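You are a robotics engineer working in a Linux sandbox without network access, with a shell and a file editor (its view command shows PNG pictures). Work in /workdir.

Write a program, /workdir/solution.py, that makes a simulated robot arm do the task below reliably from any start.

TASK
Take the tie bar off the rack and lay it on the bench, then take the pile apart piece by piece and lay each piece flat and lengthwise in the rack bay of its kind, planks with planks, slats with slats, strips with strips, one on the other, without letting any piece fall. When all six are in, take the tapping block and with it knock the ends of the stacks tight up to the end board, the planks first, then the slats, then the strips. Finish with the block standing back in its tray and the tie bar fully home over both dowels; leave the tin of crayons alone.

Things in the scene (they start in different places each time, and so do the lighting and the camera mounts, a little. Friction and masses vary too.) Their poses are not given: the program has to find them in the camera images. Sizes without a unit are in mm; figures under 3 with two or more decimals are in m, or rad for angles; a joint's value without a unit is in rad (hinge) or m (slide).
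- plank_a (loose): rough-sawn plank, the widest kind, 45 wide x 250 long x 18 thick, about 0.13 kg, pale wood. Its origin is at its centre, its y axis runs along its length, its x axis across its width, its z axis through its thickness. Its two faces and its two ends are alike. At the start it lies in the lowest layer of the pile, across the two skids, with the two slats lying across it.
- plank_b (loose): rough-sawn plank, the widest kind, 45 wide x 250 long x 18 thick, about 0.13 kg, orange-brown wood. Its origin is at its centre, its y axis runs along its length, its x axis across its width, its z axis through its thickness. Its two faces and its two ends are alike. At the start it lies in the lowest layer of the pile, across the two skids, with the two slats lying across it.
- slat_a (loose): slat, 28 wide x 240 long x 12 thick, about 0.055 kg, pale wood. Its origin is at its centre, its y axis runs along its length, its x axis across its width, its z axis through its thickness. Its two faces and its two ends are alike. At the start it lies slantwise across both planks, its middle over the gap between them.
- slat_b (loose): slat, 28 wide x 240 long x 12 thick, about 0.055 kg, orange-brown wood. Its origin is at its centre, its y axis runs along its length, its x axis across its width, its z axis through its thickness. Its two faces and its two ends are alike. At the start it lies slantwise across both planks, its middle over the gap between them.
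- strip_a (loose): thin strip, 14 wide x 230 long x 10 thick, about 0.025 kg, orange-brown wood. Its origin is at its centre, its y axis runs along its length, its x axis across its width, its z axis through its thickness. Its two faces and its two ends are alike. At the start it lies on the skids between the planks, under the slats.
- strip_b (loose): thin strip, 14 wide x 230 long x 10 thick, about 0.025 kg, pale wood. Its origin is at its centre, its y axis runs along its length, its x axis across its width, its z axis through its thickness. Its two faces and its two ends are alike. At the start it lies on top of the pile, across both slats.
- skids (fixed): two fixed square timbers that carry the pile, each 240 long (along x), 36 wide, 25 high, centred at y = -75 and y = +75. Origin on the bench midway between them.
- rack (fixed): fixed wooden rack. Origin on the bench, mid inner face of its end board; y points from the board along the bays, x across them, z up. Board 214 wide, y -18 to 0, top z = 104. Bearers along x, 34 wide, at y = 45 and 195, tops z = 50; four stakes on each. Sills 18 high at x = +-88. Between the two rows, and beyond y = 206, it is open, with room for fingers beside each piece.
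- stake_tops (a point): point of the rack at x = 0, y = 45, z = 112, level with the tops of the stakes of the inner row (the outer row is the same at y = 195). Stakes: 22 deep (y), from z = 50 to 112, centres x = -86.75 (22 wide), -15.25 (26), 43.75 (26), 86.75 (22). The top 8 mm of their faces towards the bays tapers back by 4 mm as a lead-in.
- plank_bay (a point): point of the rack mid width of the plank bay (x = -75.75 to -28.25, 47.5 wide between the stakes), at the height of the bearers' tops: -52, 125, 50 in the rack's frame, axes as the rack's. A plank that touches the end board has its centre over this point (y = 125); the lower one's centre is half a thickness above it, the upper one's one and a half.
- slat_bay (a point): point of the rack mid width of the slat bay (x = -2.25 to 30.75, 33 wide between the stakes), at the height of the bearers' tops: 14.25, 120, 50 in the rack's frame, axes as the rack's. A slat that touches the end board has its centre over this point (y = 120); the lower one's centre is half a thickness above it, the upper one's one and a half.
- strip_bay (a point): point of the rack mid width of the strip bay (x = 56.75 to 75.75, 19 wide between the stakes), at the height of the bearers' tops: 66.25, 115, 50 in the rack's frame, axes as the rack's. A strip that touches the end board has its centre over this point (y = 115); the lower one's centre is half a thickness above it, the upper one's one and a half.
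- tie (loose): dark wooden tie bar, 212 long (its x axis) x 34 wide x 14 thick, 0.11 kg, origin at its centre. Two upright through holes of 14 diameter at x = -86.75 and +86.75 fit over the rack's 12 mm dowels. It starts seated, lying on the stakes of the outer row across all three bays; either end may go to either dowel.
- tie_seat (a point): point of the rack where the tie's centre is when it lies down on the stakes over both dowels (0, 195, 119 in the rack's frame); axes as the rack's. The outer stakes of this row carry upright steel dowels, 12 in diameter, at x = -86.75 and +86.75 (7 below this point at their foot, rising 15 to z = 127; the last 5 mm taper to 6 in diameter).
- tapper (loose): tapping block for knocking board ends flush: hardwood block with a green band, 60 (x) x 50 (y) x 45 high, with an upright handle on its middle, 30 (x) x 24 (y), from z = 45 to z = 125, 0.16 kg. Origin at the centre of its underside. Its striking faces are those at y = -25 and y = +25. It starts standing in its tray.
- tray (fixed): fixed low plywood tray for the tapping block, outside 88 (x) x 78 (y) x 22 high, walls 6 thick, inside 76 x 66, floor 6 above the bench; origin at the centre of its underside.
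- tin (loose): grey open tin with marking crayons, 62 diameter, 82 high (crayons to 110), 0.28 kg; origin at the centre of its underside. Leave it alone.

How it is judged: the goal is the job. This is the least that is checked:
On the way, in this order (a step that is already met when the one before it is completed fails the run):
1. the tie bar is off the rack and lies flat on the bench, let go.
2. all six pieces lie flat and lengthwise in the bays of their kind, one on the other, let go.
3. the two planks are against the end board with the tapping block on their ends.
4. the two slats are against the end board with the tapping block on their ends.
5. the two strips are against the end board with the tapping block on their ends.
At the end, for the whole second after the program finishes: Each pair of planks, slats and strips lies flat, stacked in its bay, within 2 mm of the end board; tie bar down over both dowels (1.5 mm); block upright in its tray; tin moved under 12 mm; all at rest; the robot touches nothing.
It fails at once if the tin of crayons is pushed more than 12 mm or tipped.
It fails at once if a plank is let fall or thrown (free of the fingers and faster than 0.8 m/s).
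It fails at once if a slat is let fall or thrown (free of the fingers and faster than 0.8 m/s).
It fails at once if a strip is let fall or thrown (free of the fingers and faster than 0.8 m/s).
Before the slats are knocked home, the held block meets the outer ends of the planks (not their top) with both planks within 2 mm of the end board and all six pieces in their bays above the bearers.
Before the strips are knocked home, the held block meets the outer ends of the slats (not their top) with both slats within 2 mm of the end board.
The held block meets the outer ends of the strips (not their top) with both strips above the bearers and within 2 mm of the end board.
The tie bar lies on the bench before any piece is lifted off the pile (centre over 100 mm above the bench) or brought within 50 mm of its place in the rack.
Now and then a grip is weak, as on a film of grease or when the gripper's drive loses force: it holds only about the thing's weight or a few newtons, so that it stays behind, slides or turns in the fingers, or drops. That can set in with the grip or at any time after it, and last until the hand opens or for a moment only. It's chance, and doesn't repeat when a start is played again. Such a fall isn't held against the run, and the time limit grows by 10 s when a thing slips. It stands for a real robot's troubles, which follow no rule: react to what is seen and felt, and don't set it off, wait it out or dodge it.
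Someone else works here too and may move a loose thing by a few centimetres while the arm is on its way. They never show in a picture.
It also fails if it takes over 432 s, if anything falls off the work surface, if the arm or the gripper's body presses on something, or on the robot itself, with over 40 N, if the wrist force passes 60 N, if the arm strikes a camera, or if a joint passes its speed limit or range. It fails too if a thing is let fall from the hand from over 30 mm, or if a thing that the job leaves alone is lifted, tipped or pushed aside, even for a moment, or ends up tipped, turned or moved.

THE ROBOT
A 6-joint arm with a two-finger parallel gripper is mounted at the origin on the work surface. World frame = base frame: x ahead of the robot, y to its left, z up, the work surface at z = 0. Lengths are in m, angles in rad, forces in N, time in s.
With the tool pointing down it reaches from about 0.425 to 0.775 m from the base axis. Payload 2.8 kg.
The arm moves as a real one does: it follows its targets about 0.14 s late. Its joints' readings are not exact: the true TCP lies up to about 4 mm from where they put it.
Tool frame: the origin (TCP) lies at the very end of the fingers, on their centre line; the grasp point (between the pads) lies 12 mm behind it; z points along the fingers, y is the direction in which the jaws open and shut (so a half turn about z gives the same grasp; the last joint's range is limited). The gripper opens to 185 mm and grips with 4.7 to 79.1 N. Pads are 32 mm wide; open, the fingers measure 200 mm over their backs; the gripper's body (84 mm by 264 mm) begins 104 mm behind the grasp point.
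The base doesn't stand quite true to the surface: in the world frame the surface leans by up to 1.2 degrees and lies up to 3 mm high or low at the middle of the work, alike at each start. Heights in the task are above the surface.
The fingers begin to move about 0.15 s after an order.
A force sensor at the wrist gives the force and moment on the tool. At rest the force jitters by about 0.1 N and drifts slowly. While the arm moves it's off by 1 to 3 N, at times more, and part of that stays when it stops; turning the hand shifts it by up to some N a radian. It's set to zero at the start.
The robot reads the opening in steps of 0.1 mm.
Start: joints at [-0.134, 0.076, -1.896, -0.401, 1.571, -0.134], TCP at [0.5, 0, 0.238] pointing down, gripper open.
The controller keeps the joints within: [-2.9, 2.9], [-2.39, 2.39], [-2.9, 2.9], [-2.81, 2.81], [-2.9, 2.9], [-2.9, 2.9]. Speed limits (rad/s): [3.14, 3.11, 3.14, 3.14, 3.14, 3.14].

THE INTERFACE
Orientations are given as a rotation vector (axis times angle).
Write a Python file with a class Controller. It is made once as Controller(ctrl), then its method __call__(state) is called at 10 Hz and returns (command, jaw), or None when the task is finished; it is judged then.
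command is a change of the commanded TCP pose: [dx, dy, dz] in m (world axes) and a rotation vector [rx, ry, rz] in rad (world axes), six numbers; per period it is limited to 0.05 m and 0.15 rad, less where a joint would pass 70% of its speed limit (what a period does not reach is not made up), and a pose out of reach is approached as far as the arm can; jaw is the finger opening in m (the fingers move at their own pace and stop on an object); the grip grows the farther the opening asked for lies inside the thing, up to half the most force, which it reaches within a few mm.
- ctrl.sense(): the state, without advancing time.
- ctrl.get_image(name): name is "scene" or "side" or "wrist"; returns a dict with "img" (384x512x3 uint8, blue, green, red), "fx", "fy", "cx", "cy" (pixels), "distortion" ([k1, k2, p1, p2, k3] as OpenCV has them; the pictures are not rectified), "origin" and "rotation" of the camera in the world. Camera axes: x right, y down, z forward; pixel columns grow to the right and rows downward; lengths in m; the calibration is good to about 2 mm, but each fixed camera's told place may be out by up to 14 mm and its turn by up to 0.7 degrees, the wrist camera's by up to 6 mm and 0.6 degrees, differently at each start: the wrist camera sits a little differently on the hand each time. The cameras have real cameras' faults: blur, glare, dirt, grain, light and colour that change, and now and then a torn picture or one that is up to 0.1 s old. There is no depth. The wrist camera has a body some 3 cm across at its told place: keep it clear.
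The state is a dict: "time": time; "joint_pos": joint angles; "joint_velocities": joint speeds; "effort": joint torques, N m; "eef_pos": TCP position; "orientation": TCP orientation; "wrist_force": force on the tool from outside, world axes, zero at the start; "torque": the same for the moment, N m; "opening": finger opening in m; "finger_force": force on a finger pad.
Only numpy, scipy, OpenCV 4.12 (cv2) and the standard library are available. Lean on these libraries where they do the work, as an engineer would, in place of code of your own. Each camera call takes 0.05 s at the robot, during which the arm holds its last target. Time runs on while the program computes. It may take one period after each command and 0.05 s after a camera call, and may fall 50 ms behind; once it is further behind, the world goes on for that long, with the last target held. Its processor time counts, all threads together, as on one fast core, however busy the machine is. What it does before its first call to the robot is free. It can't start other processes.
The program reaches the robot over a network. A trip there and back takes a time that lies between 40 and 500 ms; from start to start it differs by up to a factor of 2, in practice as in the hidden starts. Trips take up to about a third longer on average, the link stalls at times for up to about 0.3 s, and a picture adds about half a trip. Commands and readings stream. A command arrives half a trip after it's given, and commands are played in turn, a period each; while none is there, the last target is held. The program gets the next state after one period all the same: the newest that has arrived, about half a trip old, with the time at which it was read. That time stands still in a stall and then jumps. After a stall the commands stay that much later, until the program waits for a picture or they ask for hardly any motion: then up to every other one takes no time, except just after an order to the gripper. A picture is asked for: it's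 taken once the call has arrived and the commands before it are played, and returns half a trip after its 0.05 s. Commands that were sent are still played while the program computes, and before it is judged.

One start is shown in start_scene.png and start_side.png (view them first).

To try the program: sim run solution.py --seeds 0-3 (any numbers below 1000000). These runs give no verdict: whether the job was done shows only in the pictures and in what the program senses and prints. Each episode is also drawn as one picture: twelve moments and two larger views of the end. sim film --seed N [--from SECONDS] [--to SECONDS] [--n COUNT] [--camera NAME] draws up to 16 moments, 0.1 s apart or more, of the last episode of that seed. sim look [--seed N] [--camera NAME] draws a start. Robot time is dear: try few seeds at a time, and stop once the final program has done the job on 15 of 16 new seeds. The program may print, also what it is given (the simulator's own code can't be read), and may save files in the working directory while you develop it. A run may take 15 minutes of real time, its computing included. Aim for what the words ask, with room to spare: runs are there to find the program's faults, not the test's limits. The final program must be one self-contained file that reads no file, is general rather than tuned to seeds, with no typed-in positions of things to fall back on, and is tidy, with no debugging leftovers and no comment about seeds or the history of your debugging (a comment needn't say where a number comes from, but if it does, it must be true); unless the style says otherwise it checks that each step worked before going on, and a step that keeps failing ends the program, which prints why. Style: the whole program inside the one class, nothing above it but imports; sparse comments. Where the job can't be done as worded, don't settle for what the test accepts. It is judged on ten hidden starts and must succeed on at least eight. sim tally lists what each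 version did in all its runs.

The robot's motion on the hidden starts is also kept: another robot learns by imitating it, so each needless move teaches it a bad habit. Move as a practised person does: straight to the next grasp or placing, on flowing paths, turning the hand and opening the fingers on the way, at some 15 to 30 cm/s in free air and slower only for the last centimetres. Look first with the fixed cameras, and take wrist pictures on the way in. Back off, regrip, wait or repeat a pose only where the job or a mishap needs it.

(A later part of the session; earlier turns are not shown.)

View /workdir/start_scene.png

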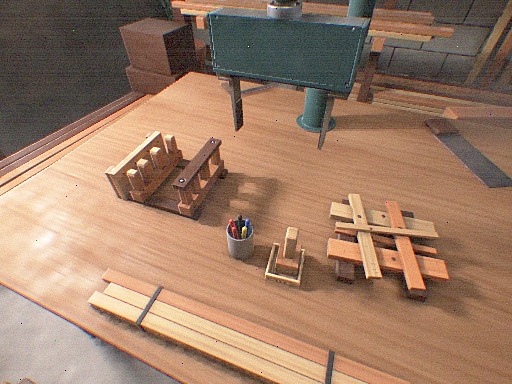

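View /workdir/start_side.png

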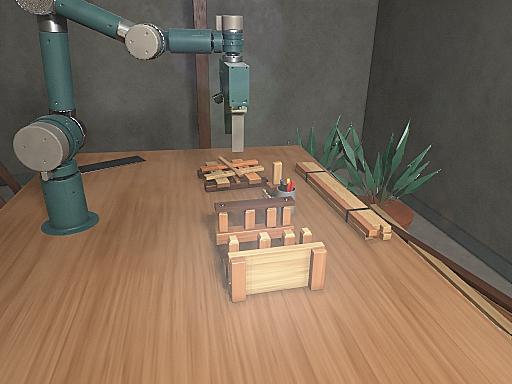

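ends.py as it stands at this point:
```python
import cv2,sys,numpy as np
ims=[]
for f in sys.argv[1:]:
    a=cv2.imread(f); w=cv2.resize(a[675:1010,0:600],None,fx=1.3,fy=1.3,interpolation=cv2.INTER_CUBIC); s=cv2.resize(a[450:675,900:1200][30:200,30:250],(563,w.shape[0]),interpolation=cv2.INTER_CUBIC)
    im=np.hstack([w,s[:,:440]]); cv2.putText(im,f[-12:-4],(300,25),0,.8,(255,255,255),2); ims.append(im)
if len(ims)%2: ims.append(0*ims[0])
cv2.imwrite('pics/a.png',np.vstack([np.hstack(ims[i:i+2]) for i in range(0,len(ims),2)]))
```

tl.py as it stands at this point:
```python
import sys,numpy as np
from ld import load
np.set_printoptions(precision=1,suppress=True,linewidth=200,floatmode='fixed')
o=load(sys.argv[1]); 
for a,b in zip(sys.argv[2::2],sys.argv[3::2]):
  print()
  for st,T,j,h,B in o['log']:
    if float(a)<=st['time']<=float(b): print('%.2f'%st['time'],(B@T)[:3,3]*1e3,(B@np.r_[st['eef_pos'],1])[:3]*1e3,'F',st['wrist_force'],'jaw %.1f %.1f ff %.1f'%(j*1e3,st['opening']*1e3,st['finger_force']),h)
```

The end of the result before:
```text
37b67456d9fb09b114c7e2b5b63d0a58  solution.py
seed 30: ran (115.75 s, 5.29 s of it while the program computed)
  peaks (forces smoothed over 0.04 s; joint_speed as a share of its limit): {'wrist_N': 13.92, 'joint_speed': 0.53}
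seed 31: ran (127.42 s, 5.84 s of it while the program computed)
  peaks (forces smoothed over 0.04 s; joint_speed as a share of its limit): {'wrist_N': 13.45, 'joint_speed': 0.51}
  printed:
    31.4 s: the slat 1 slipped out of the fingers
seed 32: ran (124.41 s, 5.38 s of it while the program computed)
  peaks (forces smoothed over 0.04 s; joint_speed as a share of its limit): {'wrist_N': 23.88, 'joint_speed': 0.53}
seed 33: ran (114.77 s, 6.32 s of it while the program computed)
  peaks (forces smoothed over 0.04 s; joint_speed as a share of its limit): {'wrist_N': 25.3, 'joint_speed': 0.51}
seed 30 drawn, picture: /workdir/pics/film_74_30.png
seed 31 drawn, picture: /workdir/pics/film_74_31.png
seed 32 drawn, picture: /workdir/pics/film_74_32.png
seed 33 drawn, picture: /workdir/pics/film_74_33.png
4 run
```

```bash
cd /workdir && python3 ends.py pics/film_74_3[0-3].png; sim run solution.py --seeds 34-37 | cut -c1-300
```

View /workdir/pics/a.png

```text
seed 34: ran (116.88 s, 6.17 s of it while the program computed)
  peaks (forces smoothed over 0.04 s; joint_speed as a share of its limit): {'wrist_N': 23.36, 'joint_speed': 0.5}
seed 35: ran (118.94 s, 5.32 s of it while the program computed)
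  peaks (forces smoothed over 0.04 s; joint_speed as a share of its limit): {'wrist_N': 19.17, 'joint_speed': 0.54}
seed 36: ran (125.59 s, 6.61 s of it while the program computed)
  peaks (forces smoothed over 0.04 s; joint_speed as a share of its limit): {'wrist_N': 18.18, 'joint_speed': 0.53}
seed 37: ran (119.12 s, 6.38 s of it while the program computed)
  peaks (forces smoothed over 0.04 s; joint_speed as a share of its limit): {'wrist_N': 20.23, 'joint_speed': 0.46}
seed 34 drawn, picture: /workdir/pics/film_78_34.png
seed 35 drawn, picture: /workdir/pics/film_78_35.png
seed 36 drawn, picture: /workdir/pics/film_78_36.png
seed 37 drawn, picture: /workdir/pics/film_78_37.png
4 run
```

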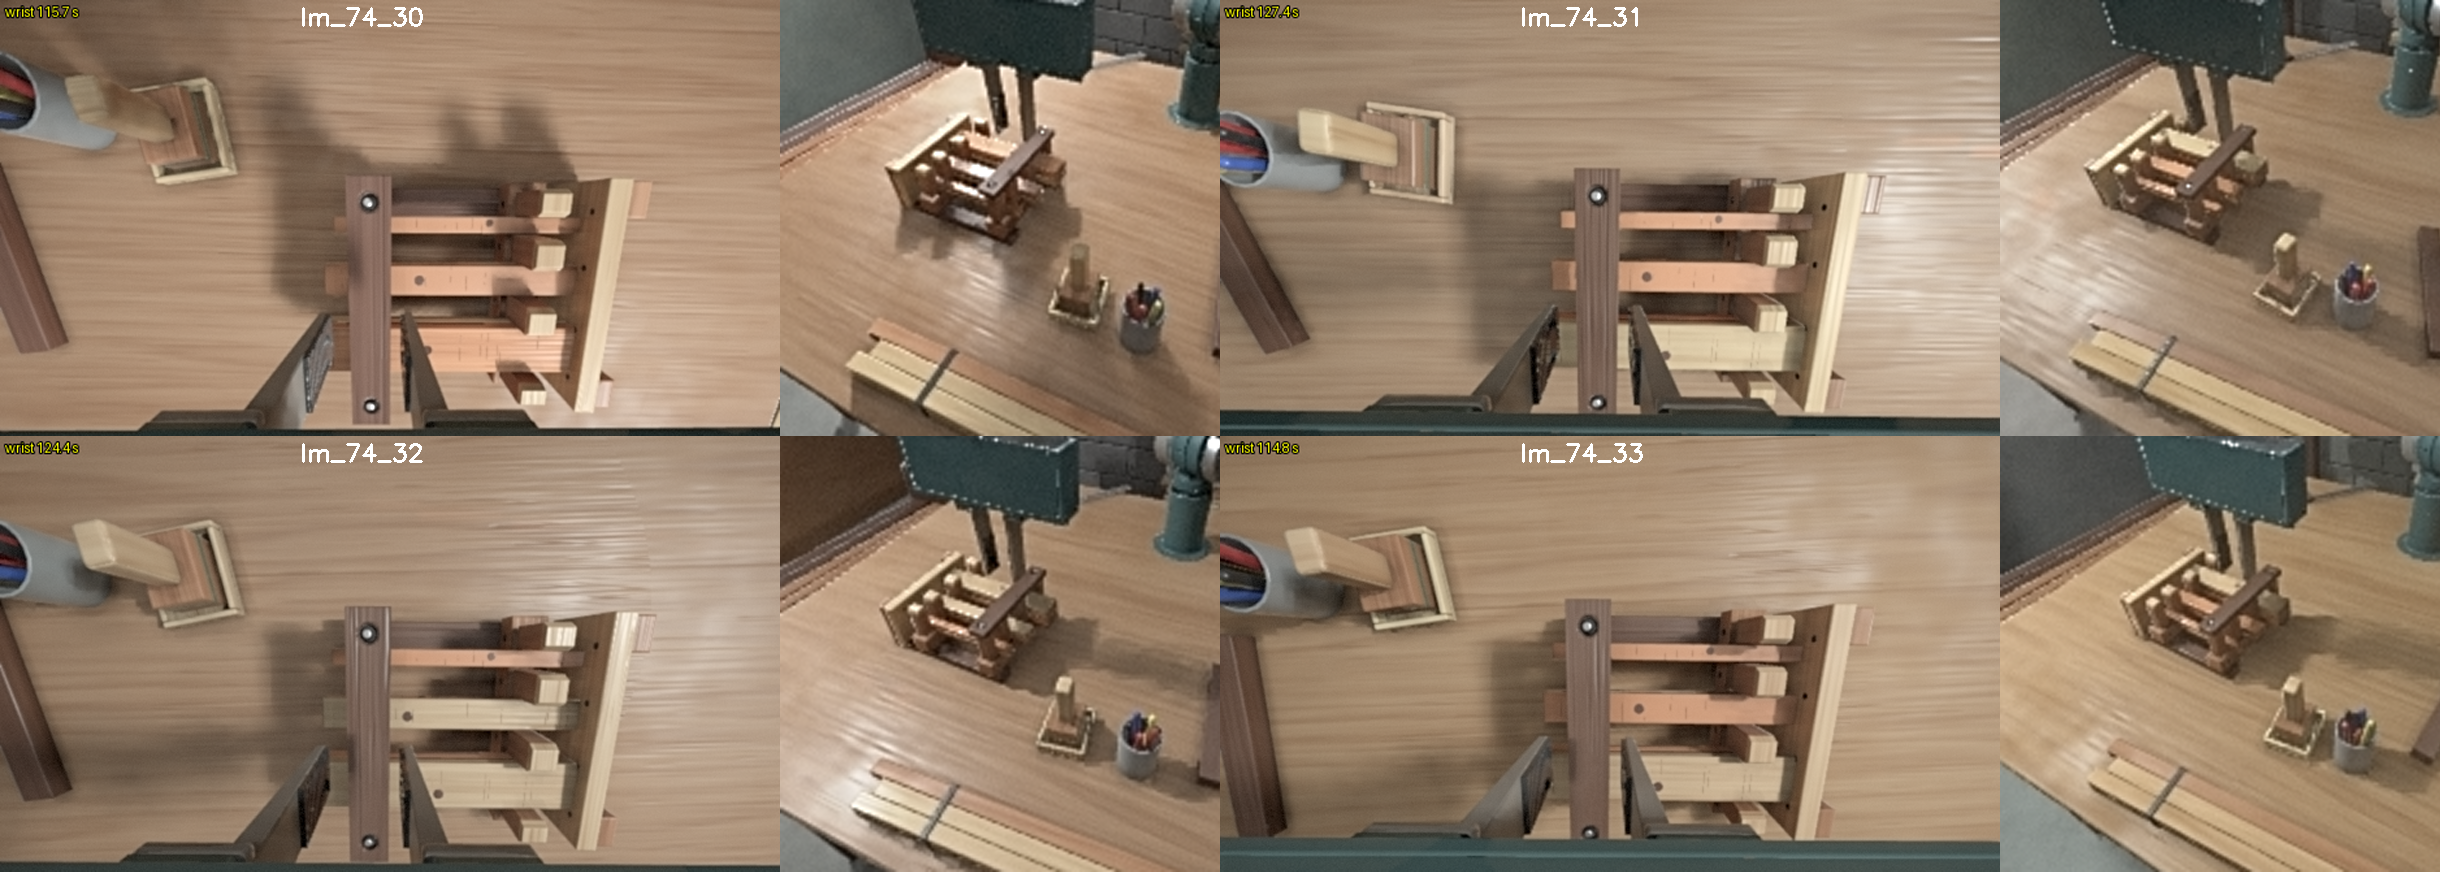

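```bash
cd /workdir && python3 ends.py pics/film_78_3[4-7].png; sim run solution.py --seeds 38-41 | cut -c1-300
```

View /workdir/pics/a.png

```text
seed 38: ran (123.02 s, 7.26 s of it while the program computed)
  peaks (forces smoothed over 0.04 s; joint_speed as a share of its limit): {'wrist_N': 20.84, 'joint_speed': 0.52}
seed 39: ran (138.85 s, 5.91 s of it while the program computed)
  peaks (forces smoothed over 0.04 s; joint_speed as a share of its limit): {'wrist_N': 14.02, 'joint_speed': 0.52}
  printed:
    31.9 s: the slat 1 slipped out of the fingers
    52.6 s: the slat 2 slipped out of the fingers
seed 40: ran (114.67 s, 5.88 s of it while the program computed)
  peaks (forces smoothed over 0.04 s; joint_speed as a share of its limit): {'wrist_N': 20.62, 'joint_speed': 0.5}
seed 41: ran (126.65 s, 5.86 s of it while the program computed)
  peaks (forces smoothed over 0.04 s; joint_speed as a share of its limit): {'wrist_N': 18.86, 'joint_speed': 0.46}
seed 38 drawn, picture: /workdir/pics/film_82_38.png
seed 39 drawn, picture: /workdir/pics/film_82_39.png
seed 40 drawn, picture: /workdir/pics/film_82_40.png
seed 41 drawn, picture: /workdir/pics/film_82_41.png
4 run
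```

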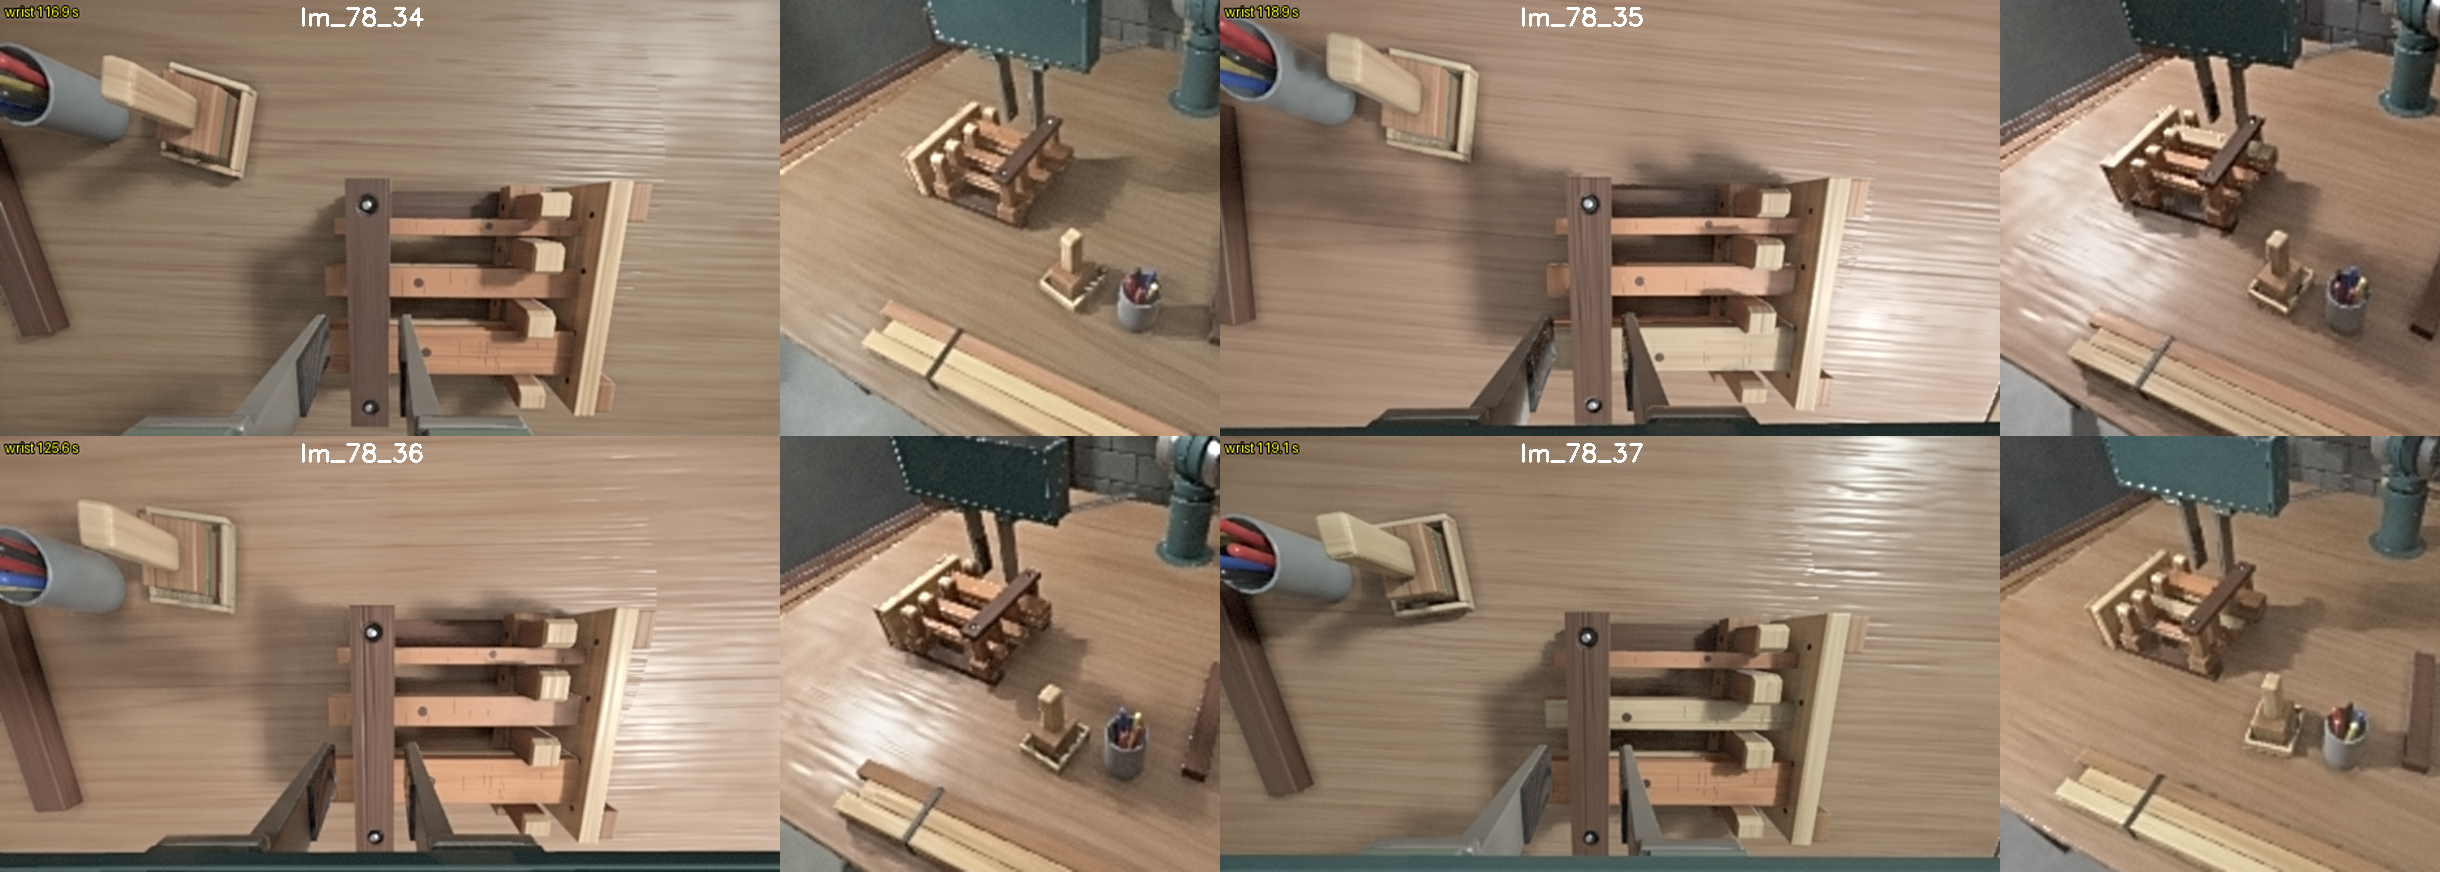

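```bash
cd /workdir && python3 tl.py d/run_9918_1527.pkl 29.8 32.4 36.8 39.2; python3 ends.py pics/film_82_{38,39,40,41}.png; sim film --seed 39 --from 50 --to 53.5 --n 8 --camera wrist
```

View /workdir/pics/a.png

```text

29.92 [536.9 221.1  77.0] [536.8 222.4 105.8] F [-0.2  0.2  0.0] jaw 46.0 46.0 ff 0.0 None
29.99 [537.0 221.0  64.6] [536.8 222.4 105.8] F [0.0 0.2 0.0] jaw 46.0 46.0 ff 0.0 None
30.09 [537.0 221.0  56.9] [536.8 222.4 105.8] F [-0.1  0.2  0.1] jaw 46.0 46.0 ff 0.0 None
30.18 [537.0 221.0  51.6] [536.8 222.4 105.8] F [-0.2  0.2  0.1] jaw 46.0 46.0 ff 0.0 None
30.28 [537.0 221.0  48.1] [537.1 222.5 105.0] F [0.3 0.4 0.6] jaw 46.0 46.0 ff 0.0 None
30.39 [537.0 221.0  46.1] [537.5 222.7 101.1] F [-0.1  0.3  0.9] jaw 46.0 46.0 ff 0.0 None
30.52 [537.0 221.0  46.1] [537.4 222.9  86.9] F [-0.7  0.5  0.0] jaw 22.0 46.0 ff 0.0 None
30.61 [537.0 221.0  46.1] [536.3 222.7  74.6] F [-0.3  0.6 -1.2] jaw 22.0 46.0 ff 0.0 None
30.68 [537.0 221.0  46.1] [535.5 222.6  65.1] F [-1.1 -0.2 -2.2] jaw 22.0 46.0 ff 0.0 None
30.80 [537.0 221.0  46.1] [535.3 222.8  55.6] F [-1.0  0.1  0.0] jaw 22.0 46.0 ff 0.0 None
30.90 [537.0 221.0  46.1] [535.9 222.9  51.1] F [-0.7  0.4 -0.8] jaw 22.0 46.0 ff 0.0 None
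30.98 [537.0 221.0  46.1] [536.3 222.5  48.8] F [ 0.1 -0.0  0.0] jaw 22.0 46.0 ff 0.0 None
31.07 [537.0 221.0  46.1] [536.6 221.9  46.8] F [-0.0  0.1 -0.5] jaw 22.0 46.0 ff 0.0 None
31.23 [537.0 221.0  46.1] [537.0 221.4  46.4] F [-0.2  0.2  0.1] jaw 22.0 31.5 ff 0.0 None
31.30 [537.0 221.0  49.4] [537.1 221.2  46.5] F [-0.1  0.4 -0.3] jaw 22.0 27.7 ff 39.6 slat 1
31.40 [537.0 221.0  59.2] [537.1 221.1  46.5] F [-0.2  0.4 -0.2] jaw 22.0 27.7 ff 39.5 slat 1
31.43 [537.0 221.0  75.6] [537.1 221.1  46.5] F [-0.4  0.3 -0.1] jaw 22.0 27.7 ff 39.5 slat 1
31.53 [537.0 220.9  98.6] [537.2 221.1  46.5] F [-0.3  0.4 -0.3] jaw 22.0 28.0 ff 1.8 slat 1
31.71 [537.4 216.8 124.6] [537.0 221.1  46.1] F [-0.1  0.4 -0.1] jaw 22.0 28.0 ff 1.4 slat 1
31.82 [538.5 205.8 142.9] [537.0 221.0  46.1] F [-0.2  0.3  0.2] jaw 22.0 28.0 ff 1.4 slat 1
31.92 [540.2 188.5 152.7] [536.9 221.0  46.1] F [ 0.9  0.2 -0.3] jaw 22.0 28.0 ff 1.4 slat 1
32.02 [542.4 166.7 155.0] [533.7 220.0  48.3] F [-1.1  0.8 -1.3] jaw 22.0 28.0 ff 1.4 slat 1
32.12 [542.4 166.7 155.0] [532.9 219.6  59.6] F [ 0.8  2.0 -1.1] jaw 42.0 24.6 ff 0.0 None
32.21 [542.4 166.7 155.0] [533.5 219.5  76.4] F [ 0.1  1.4 -1.3] jaw 42.0 22.4 ff 0.0 None
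32.31 [542.4 166.7 158.4] [534.2 218.5  99.6] F [0.2 1.4 0.4] jaw 100.0 22.0 ff 0.0 None
32.36 [542.4 166.7 168.8] [535.2 216.6 112.2] F [-0.3  1.1  1.4] jaw 100.0 22.0 ff 0.0 None

37.24 [537.0 219.2  93.0] [537.2 219.3 106.4] F [-0.0  0.3 -0.0] jaw 46.0 46.0 ff 0.0 None
37.48 [536.9 219.2  77.3] [536.9 219.2 106.1] F [-0.1  0.2 -0.0] jaw 46.0 46.0 ff 0.0 None
37.58 [536.9 219.2  64.8] [536.8 219.2 106.1] F [-0.0  0.1  0.2] jaw 46.0 46.0 ff 0.0 None
37.58 [536.9 219.2  57.0] [536.8 219.2 106.1] F [-0.1  0.1  0.1] jaw 46.0 46.0 ff 0.0 None
37.68 [536.9 219.2  51.7] [536.8 219.2 106.1] F [0.0 0.2 0.2] jaw 46.0 46.0 ff 0.0 None
37.87 [536.9 219.2  48.2] [537.7 219.5 103.3] F [0.1 1.0 1.1] jaw 46.0 46.0 ff 0.0 None
37.94 [536.9 219.2  46.2] [537.2 219.5  97.7] F [0.9 0.9 0.2] jaw 46.0 46.0 ff 0.0 None
38.04 [536.9 219.2  46.2] [537.3 219.5  89.6] F [0.2 0.0 0.9] jaw 22.0 46.0 ff 0.0 None
38.17 [536.9 219.2  46.2] [536.9 219.2  72.5] F [ 0.5  0.6 -0.2] jaw 22.0 46.0 ff 0.0 None
38.26 [536.9 219.2  46.2] [536.0 218.9  62.6] F [-1.3  0.5 -1.4] jaw 22.0 46.0 ff 0.0 None
38.36 [536.9 219.2  46.2] [536.0 218.9  55.3] F [-0.8  1.1 -0.7] jaw 22.0 46.0 ff 0.0 None
38.47 [536.9 219.2  46.2] [536.7 219.1  50.9] F [-0.9  0.5 -0.0] jaw 22.0 46.0 ff 0.0 None
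38.54 [536.9 219.2  46.2] [536.9 219.2  48.6] F [ 0.2 -0.4  0.4] jaw 22.0 46.0 ff 0.0 None
38.64 [536.9 219.2  46.2] [536.8 219.2  46.7] F [0.1 0.1 0.3] jaw 22.0 46.0 ff 0.0 None
38.73 [536.9 219.2  46.2] [536.9 219.2  46.4] F [-0.0  0.3 -0.1] jaw 22.0 39.6 ff 0.0 None
38.83 [536.9 219.2  49.5] [537.1 219.3  46.5] F [-0.1  0.1 -0.3] jaw 22.0 27.7 ff 39.6 slat 1
38.96 [536.9 219.2  59.3] [537.1 219.3  46.5] F [-0.1  0.2 -0.2] jaw 22.0 27.7 ff 39.5 slat 1
39.04 [536.9 219.2  75.7] [537.1 219.3  46.5] F [-0.2  0.2 -0.2] jaw 22.0 27.7 ff 39.5 slat 1
39.14 [536.9 219.1  98.7] [537.1 219.3  46.5] F [-0.2  0.1  0.3] jaw 22.0 27.7 ff 39.5 slat 1
picture: /workdir/pics/part_2_39.png
```

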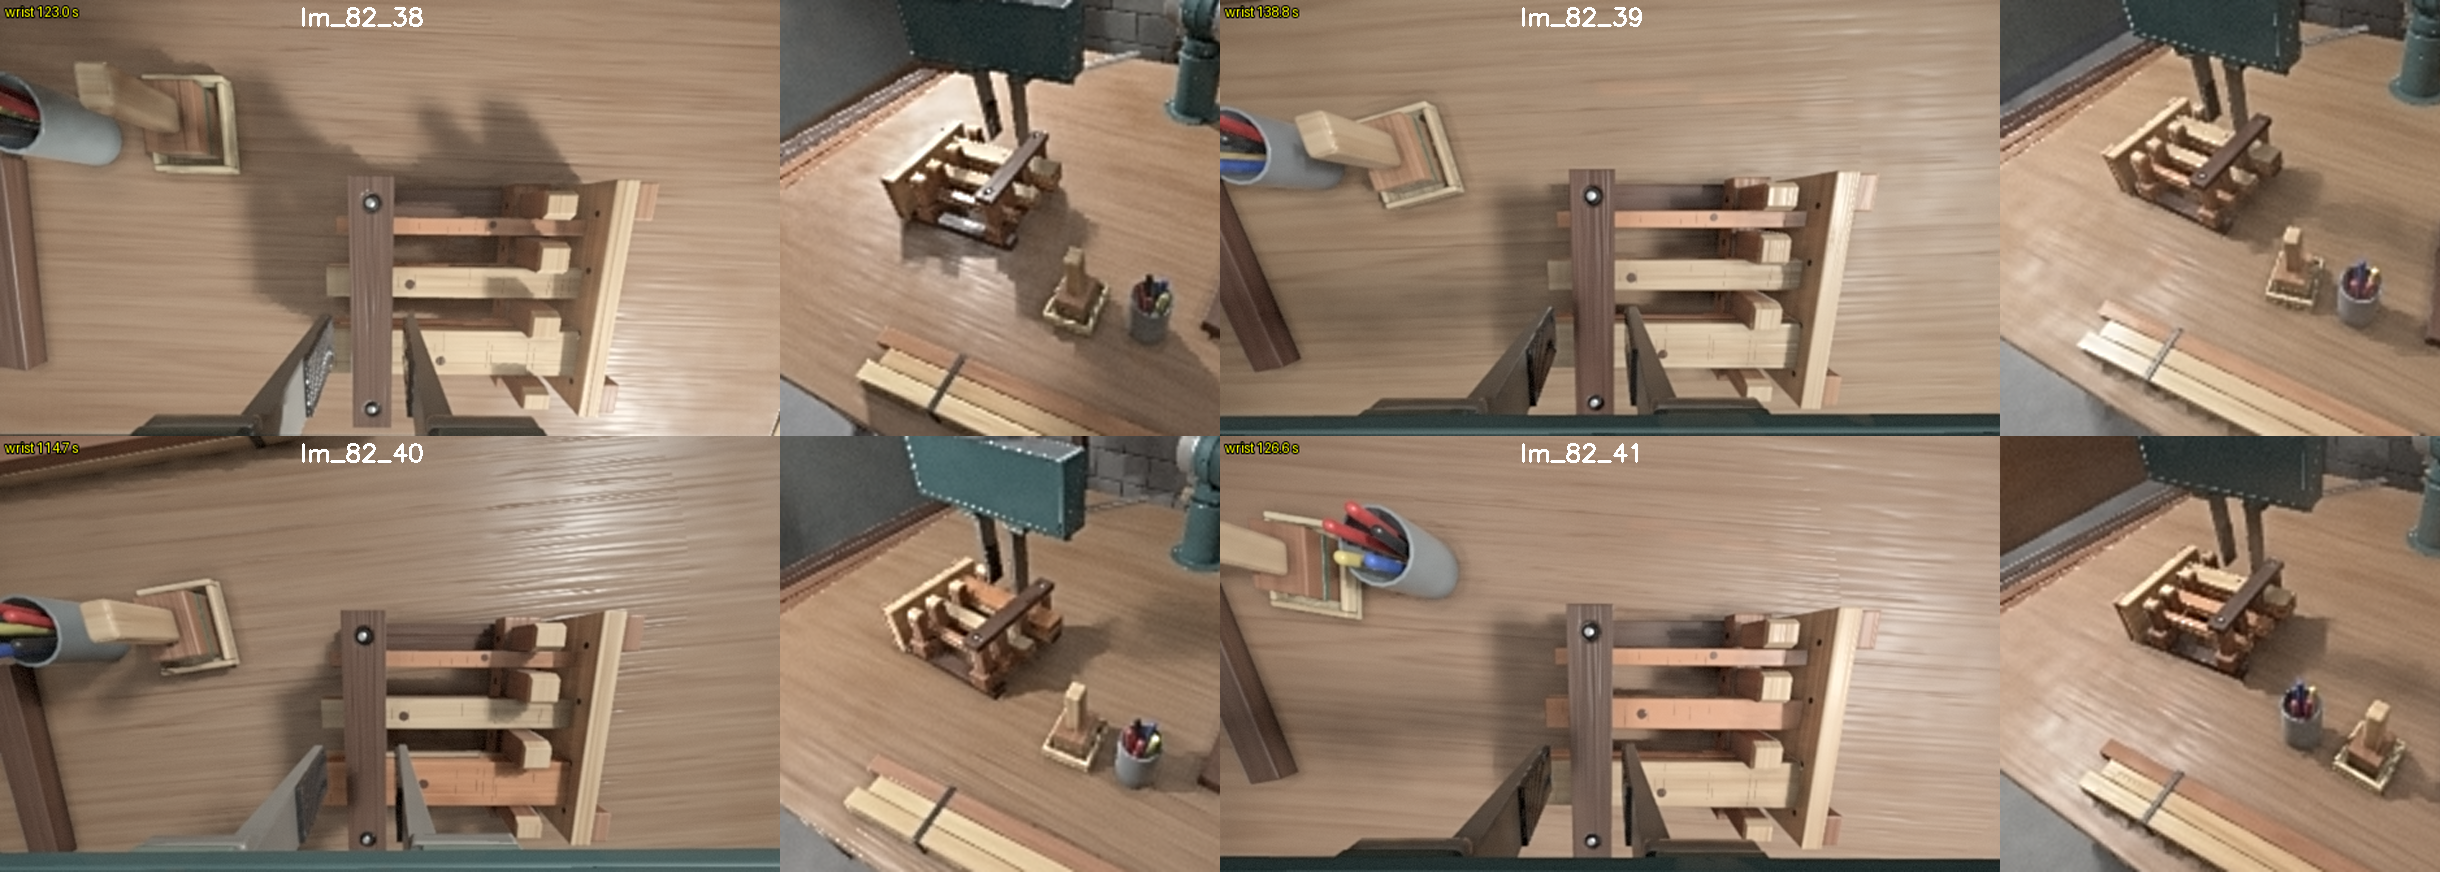

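```bash
cd /workdir && sim run solution.py --seeds 42-45 | cut -c1-300; python3 ends.py $(ls -t pics/film_*_4[2-5].png | head -4 | sort); md5sum solution.py; sim tally | cut -c1-220
```

View /workdir/pics/a.png

View /workdir/pics/part_2_39.png

```text
seed 42: ran (131.65 s, 5.74 s of it while the program computed)
  peaks (forces smoothed over 0.04 s; joint_speed as a share of its limit): {'wrist_N': 15.6, 'joint_speed': 0.46}
seed 43: ran (124.97 s, 6.02 s of it while the program computed)
  peaks (forces smoothed over 0.04 s; joint_speed as a share of its limit): {'wrist_N': 17.22, 'joint_speed': 0.52}
seed 44: ran (124.48 s, 6.35 s of it while the program computed)
  peaks (forces smoothed over 0.04 s; joint_speed as a share of its limit): {'wrist_N': 19.62, 'joint_speed': 0.53}
  printed:
    29.8 s: the slat 1 slipped out of the fingers
seed 45: ran (119.12 s, 5.92 s of it while the program computed)
  peaks (forces smoothed over 0.04 s; joint_speed as a share of its limit): {'wrist_N': 20.91, 'joint_speed': 0.52}
seed 42 drawn, picture: /workdir/pics/film_86_42.png
seed 43 drawn, picture: /workdir/pics/film_86_43.png
seed 44 drawn, picture: /workdir/pics/film_86_44.png
seed 45 drawn, picture: /workdir/pics/film_86_45.png
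4 run
37b67456d9fb09b114c7e2b5b63d0a58  solution.py
versions 1-7: 25 runs
version 8, dev.py: 4 runs, on seeds 4-7; peak wrist force 21 N, highest fall 0 mm, largest shift of a thing to be left alone 0 mm
version 9, inj.py: 1 runs, on seeds 8; peak wrist force 60 N, highest fall 116 mm, largest shift of a thing to be left alone 0 mm
version 10, inj.py: 2 runs, on seeds 8-9; peak wrist force 20 N, highest fall 63 mm, largest shift of a thing to be left alone 0 mm
version 11, grab.py: 24 runs, on seeds 500-523; peak wrist force 0 N, highest fall 0 mm, largest shift of a thing to be left alone 0 mm
version 12, dev.py: 4 runs, on seeds 10-13; peak wrist force 23 N, highest fall 0 mm, largest shift of a thing to be left alone 0 mm
version 13, inj.py: 1 runs, on seeds 9; peak wrist force 17 N, highest fall 115 mm, largest shift of a thing to be left alone 0 mm
version 14, inj.py: 1 runs, on seeds 10; peak wrist force 16 N, highest fall 32 mm, largest shift of a thing to be left alone 0 mm
version 15, inj.py: 1 runs, on seeds 10; peak wrist force 16 N, highest fall 139 mm, largest shift of a thing to be left alone 0 mm
version 16, inj.py: 1 runs, on seeds 10; peak wrist force 26 N, highest fall 0 mm, largest shift of a thing to be left alone 0 mm
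version 17, solution.py: 4 runs, on seeds 20-23; peak wrist force 21 N, highest fall 0 mm, largest shift of a thing to be left alone 0 mm
version 18, dev.py: 2 runs, on seeds 21,23; peak wrist force 17 N, highest fall 0 mm, largest shift of a thing to be left alone 0 mm
version 19, solution.py as it stands: 16 runs, on seeds 30-45; peak wrist force 25 N, highest fall 0 mm, largest shift of a thing to be left alone 0 mm
```

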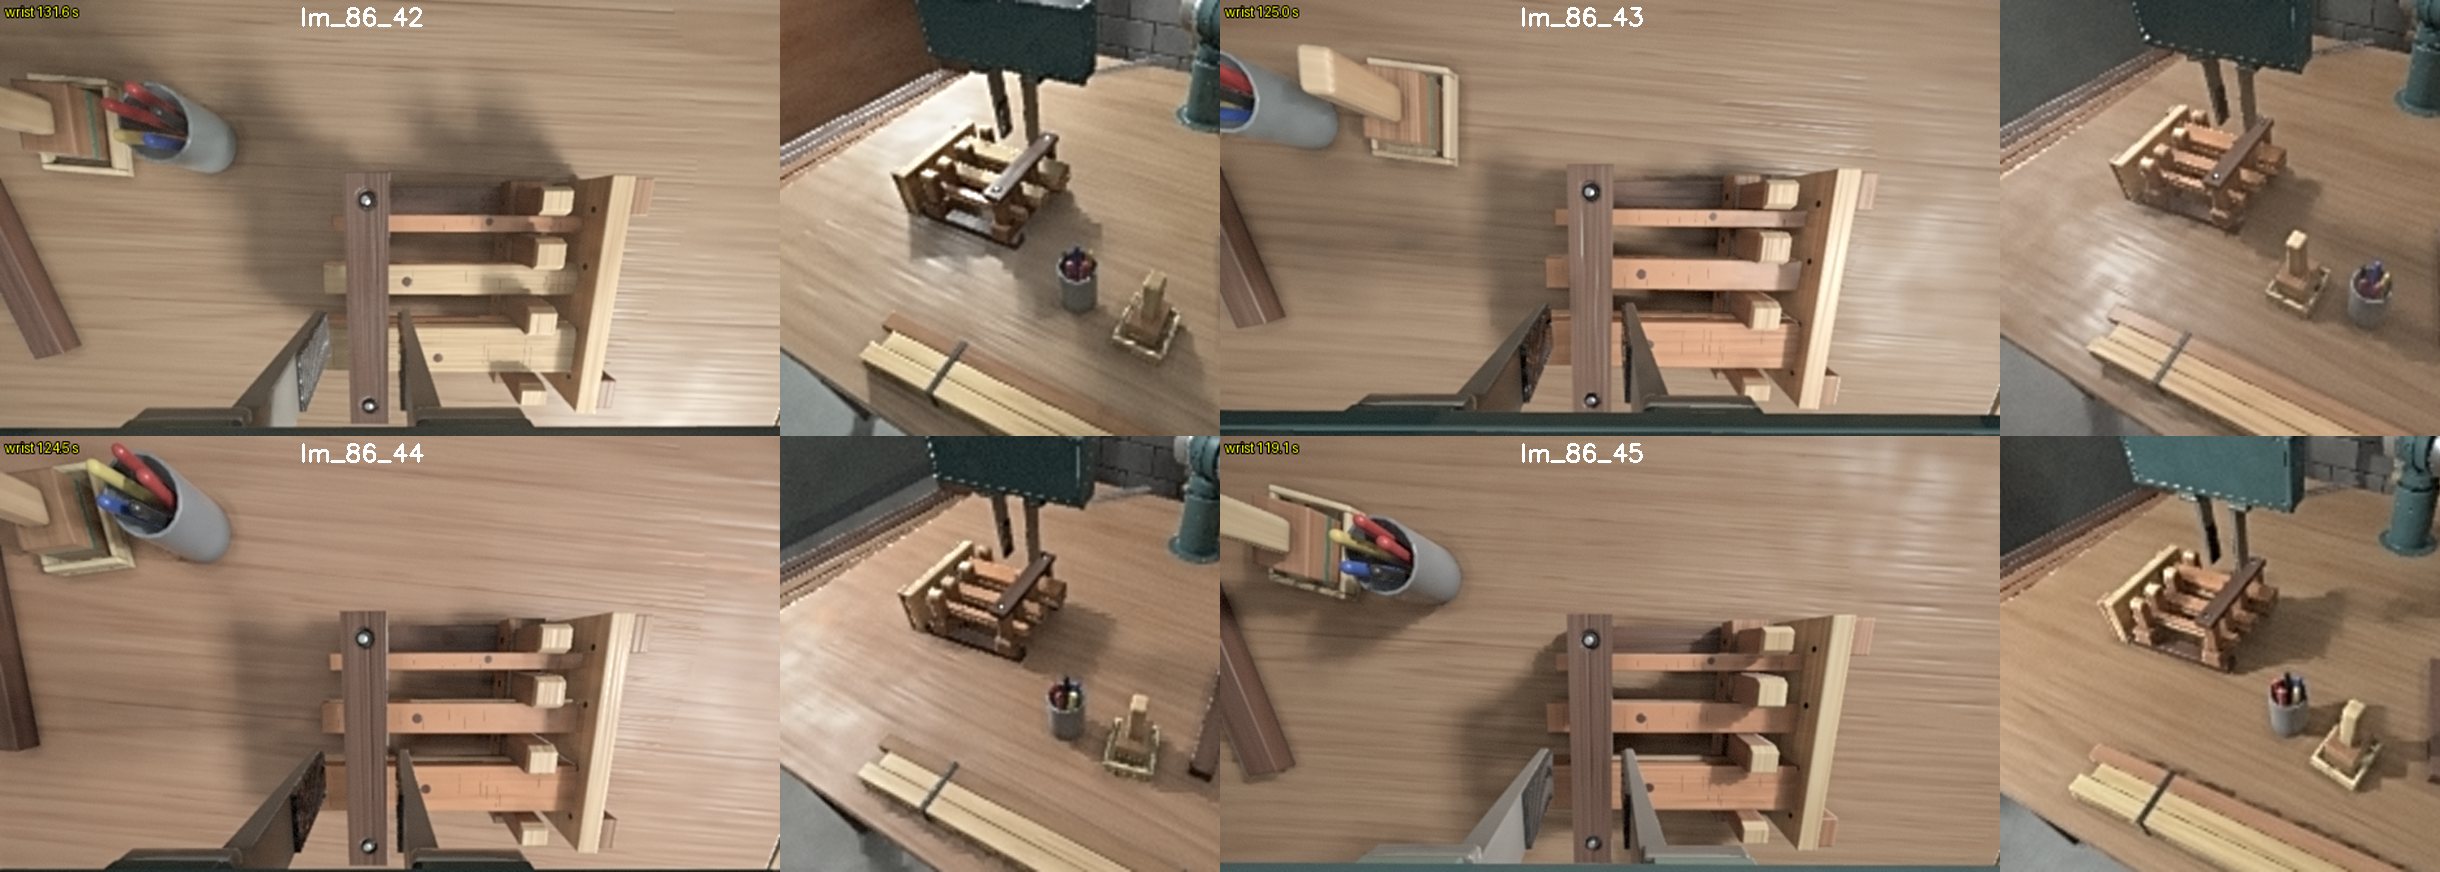

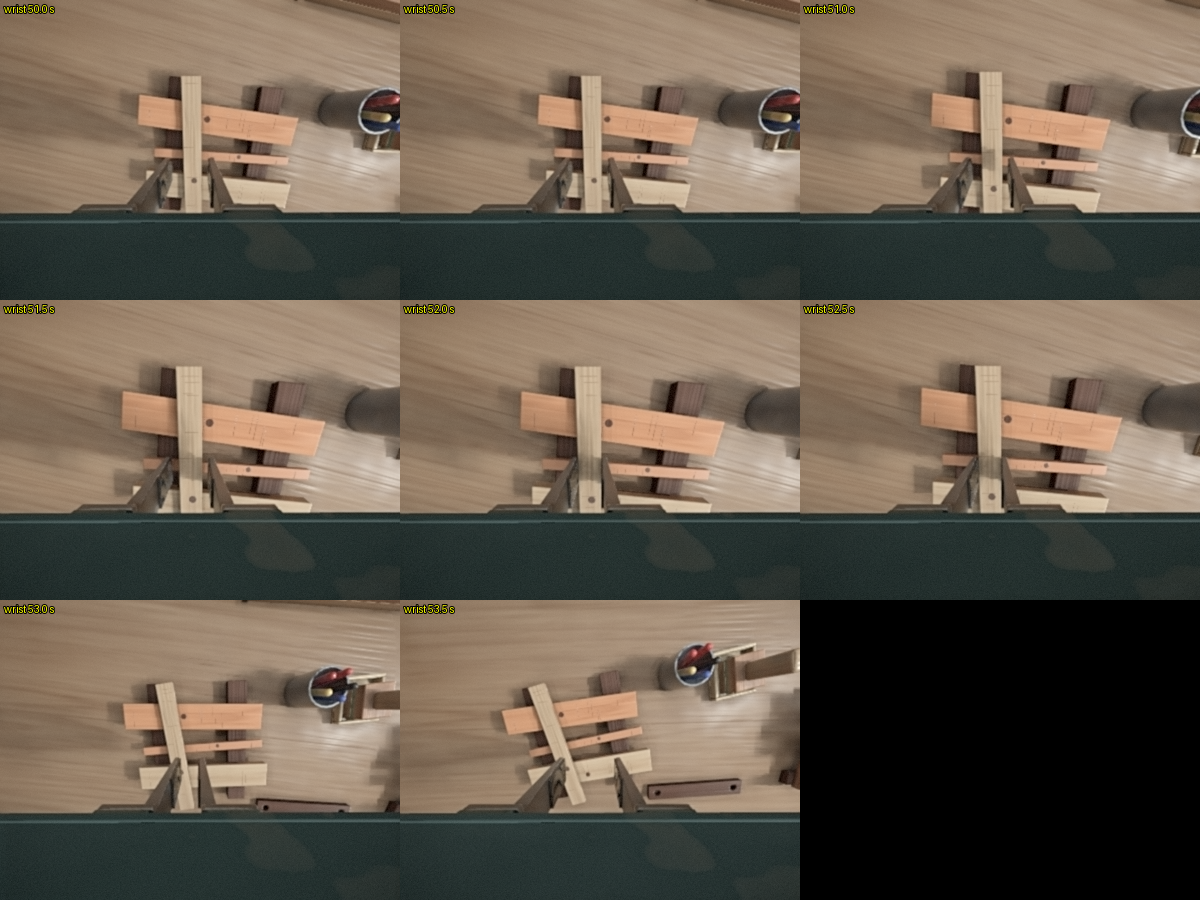

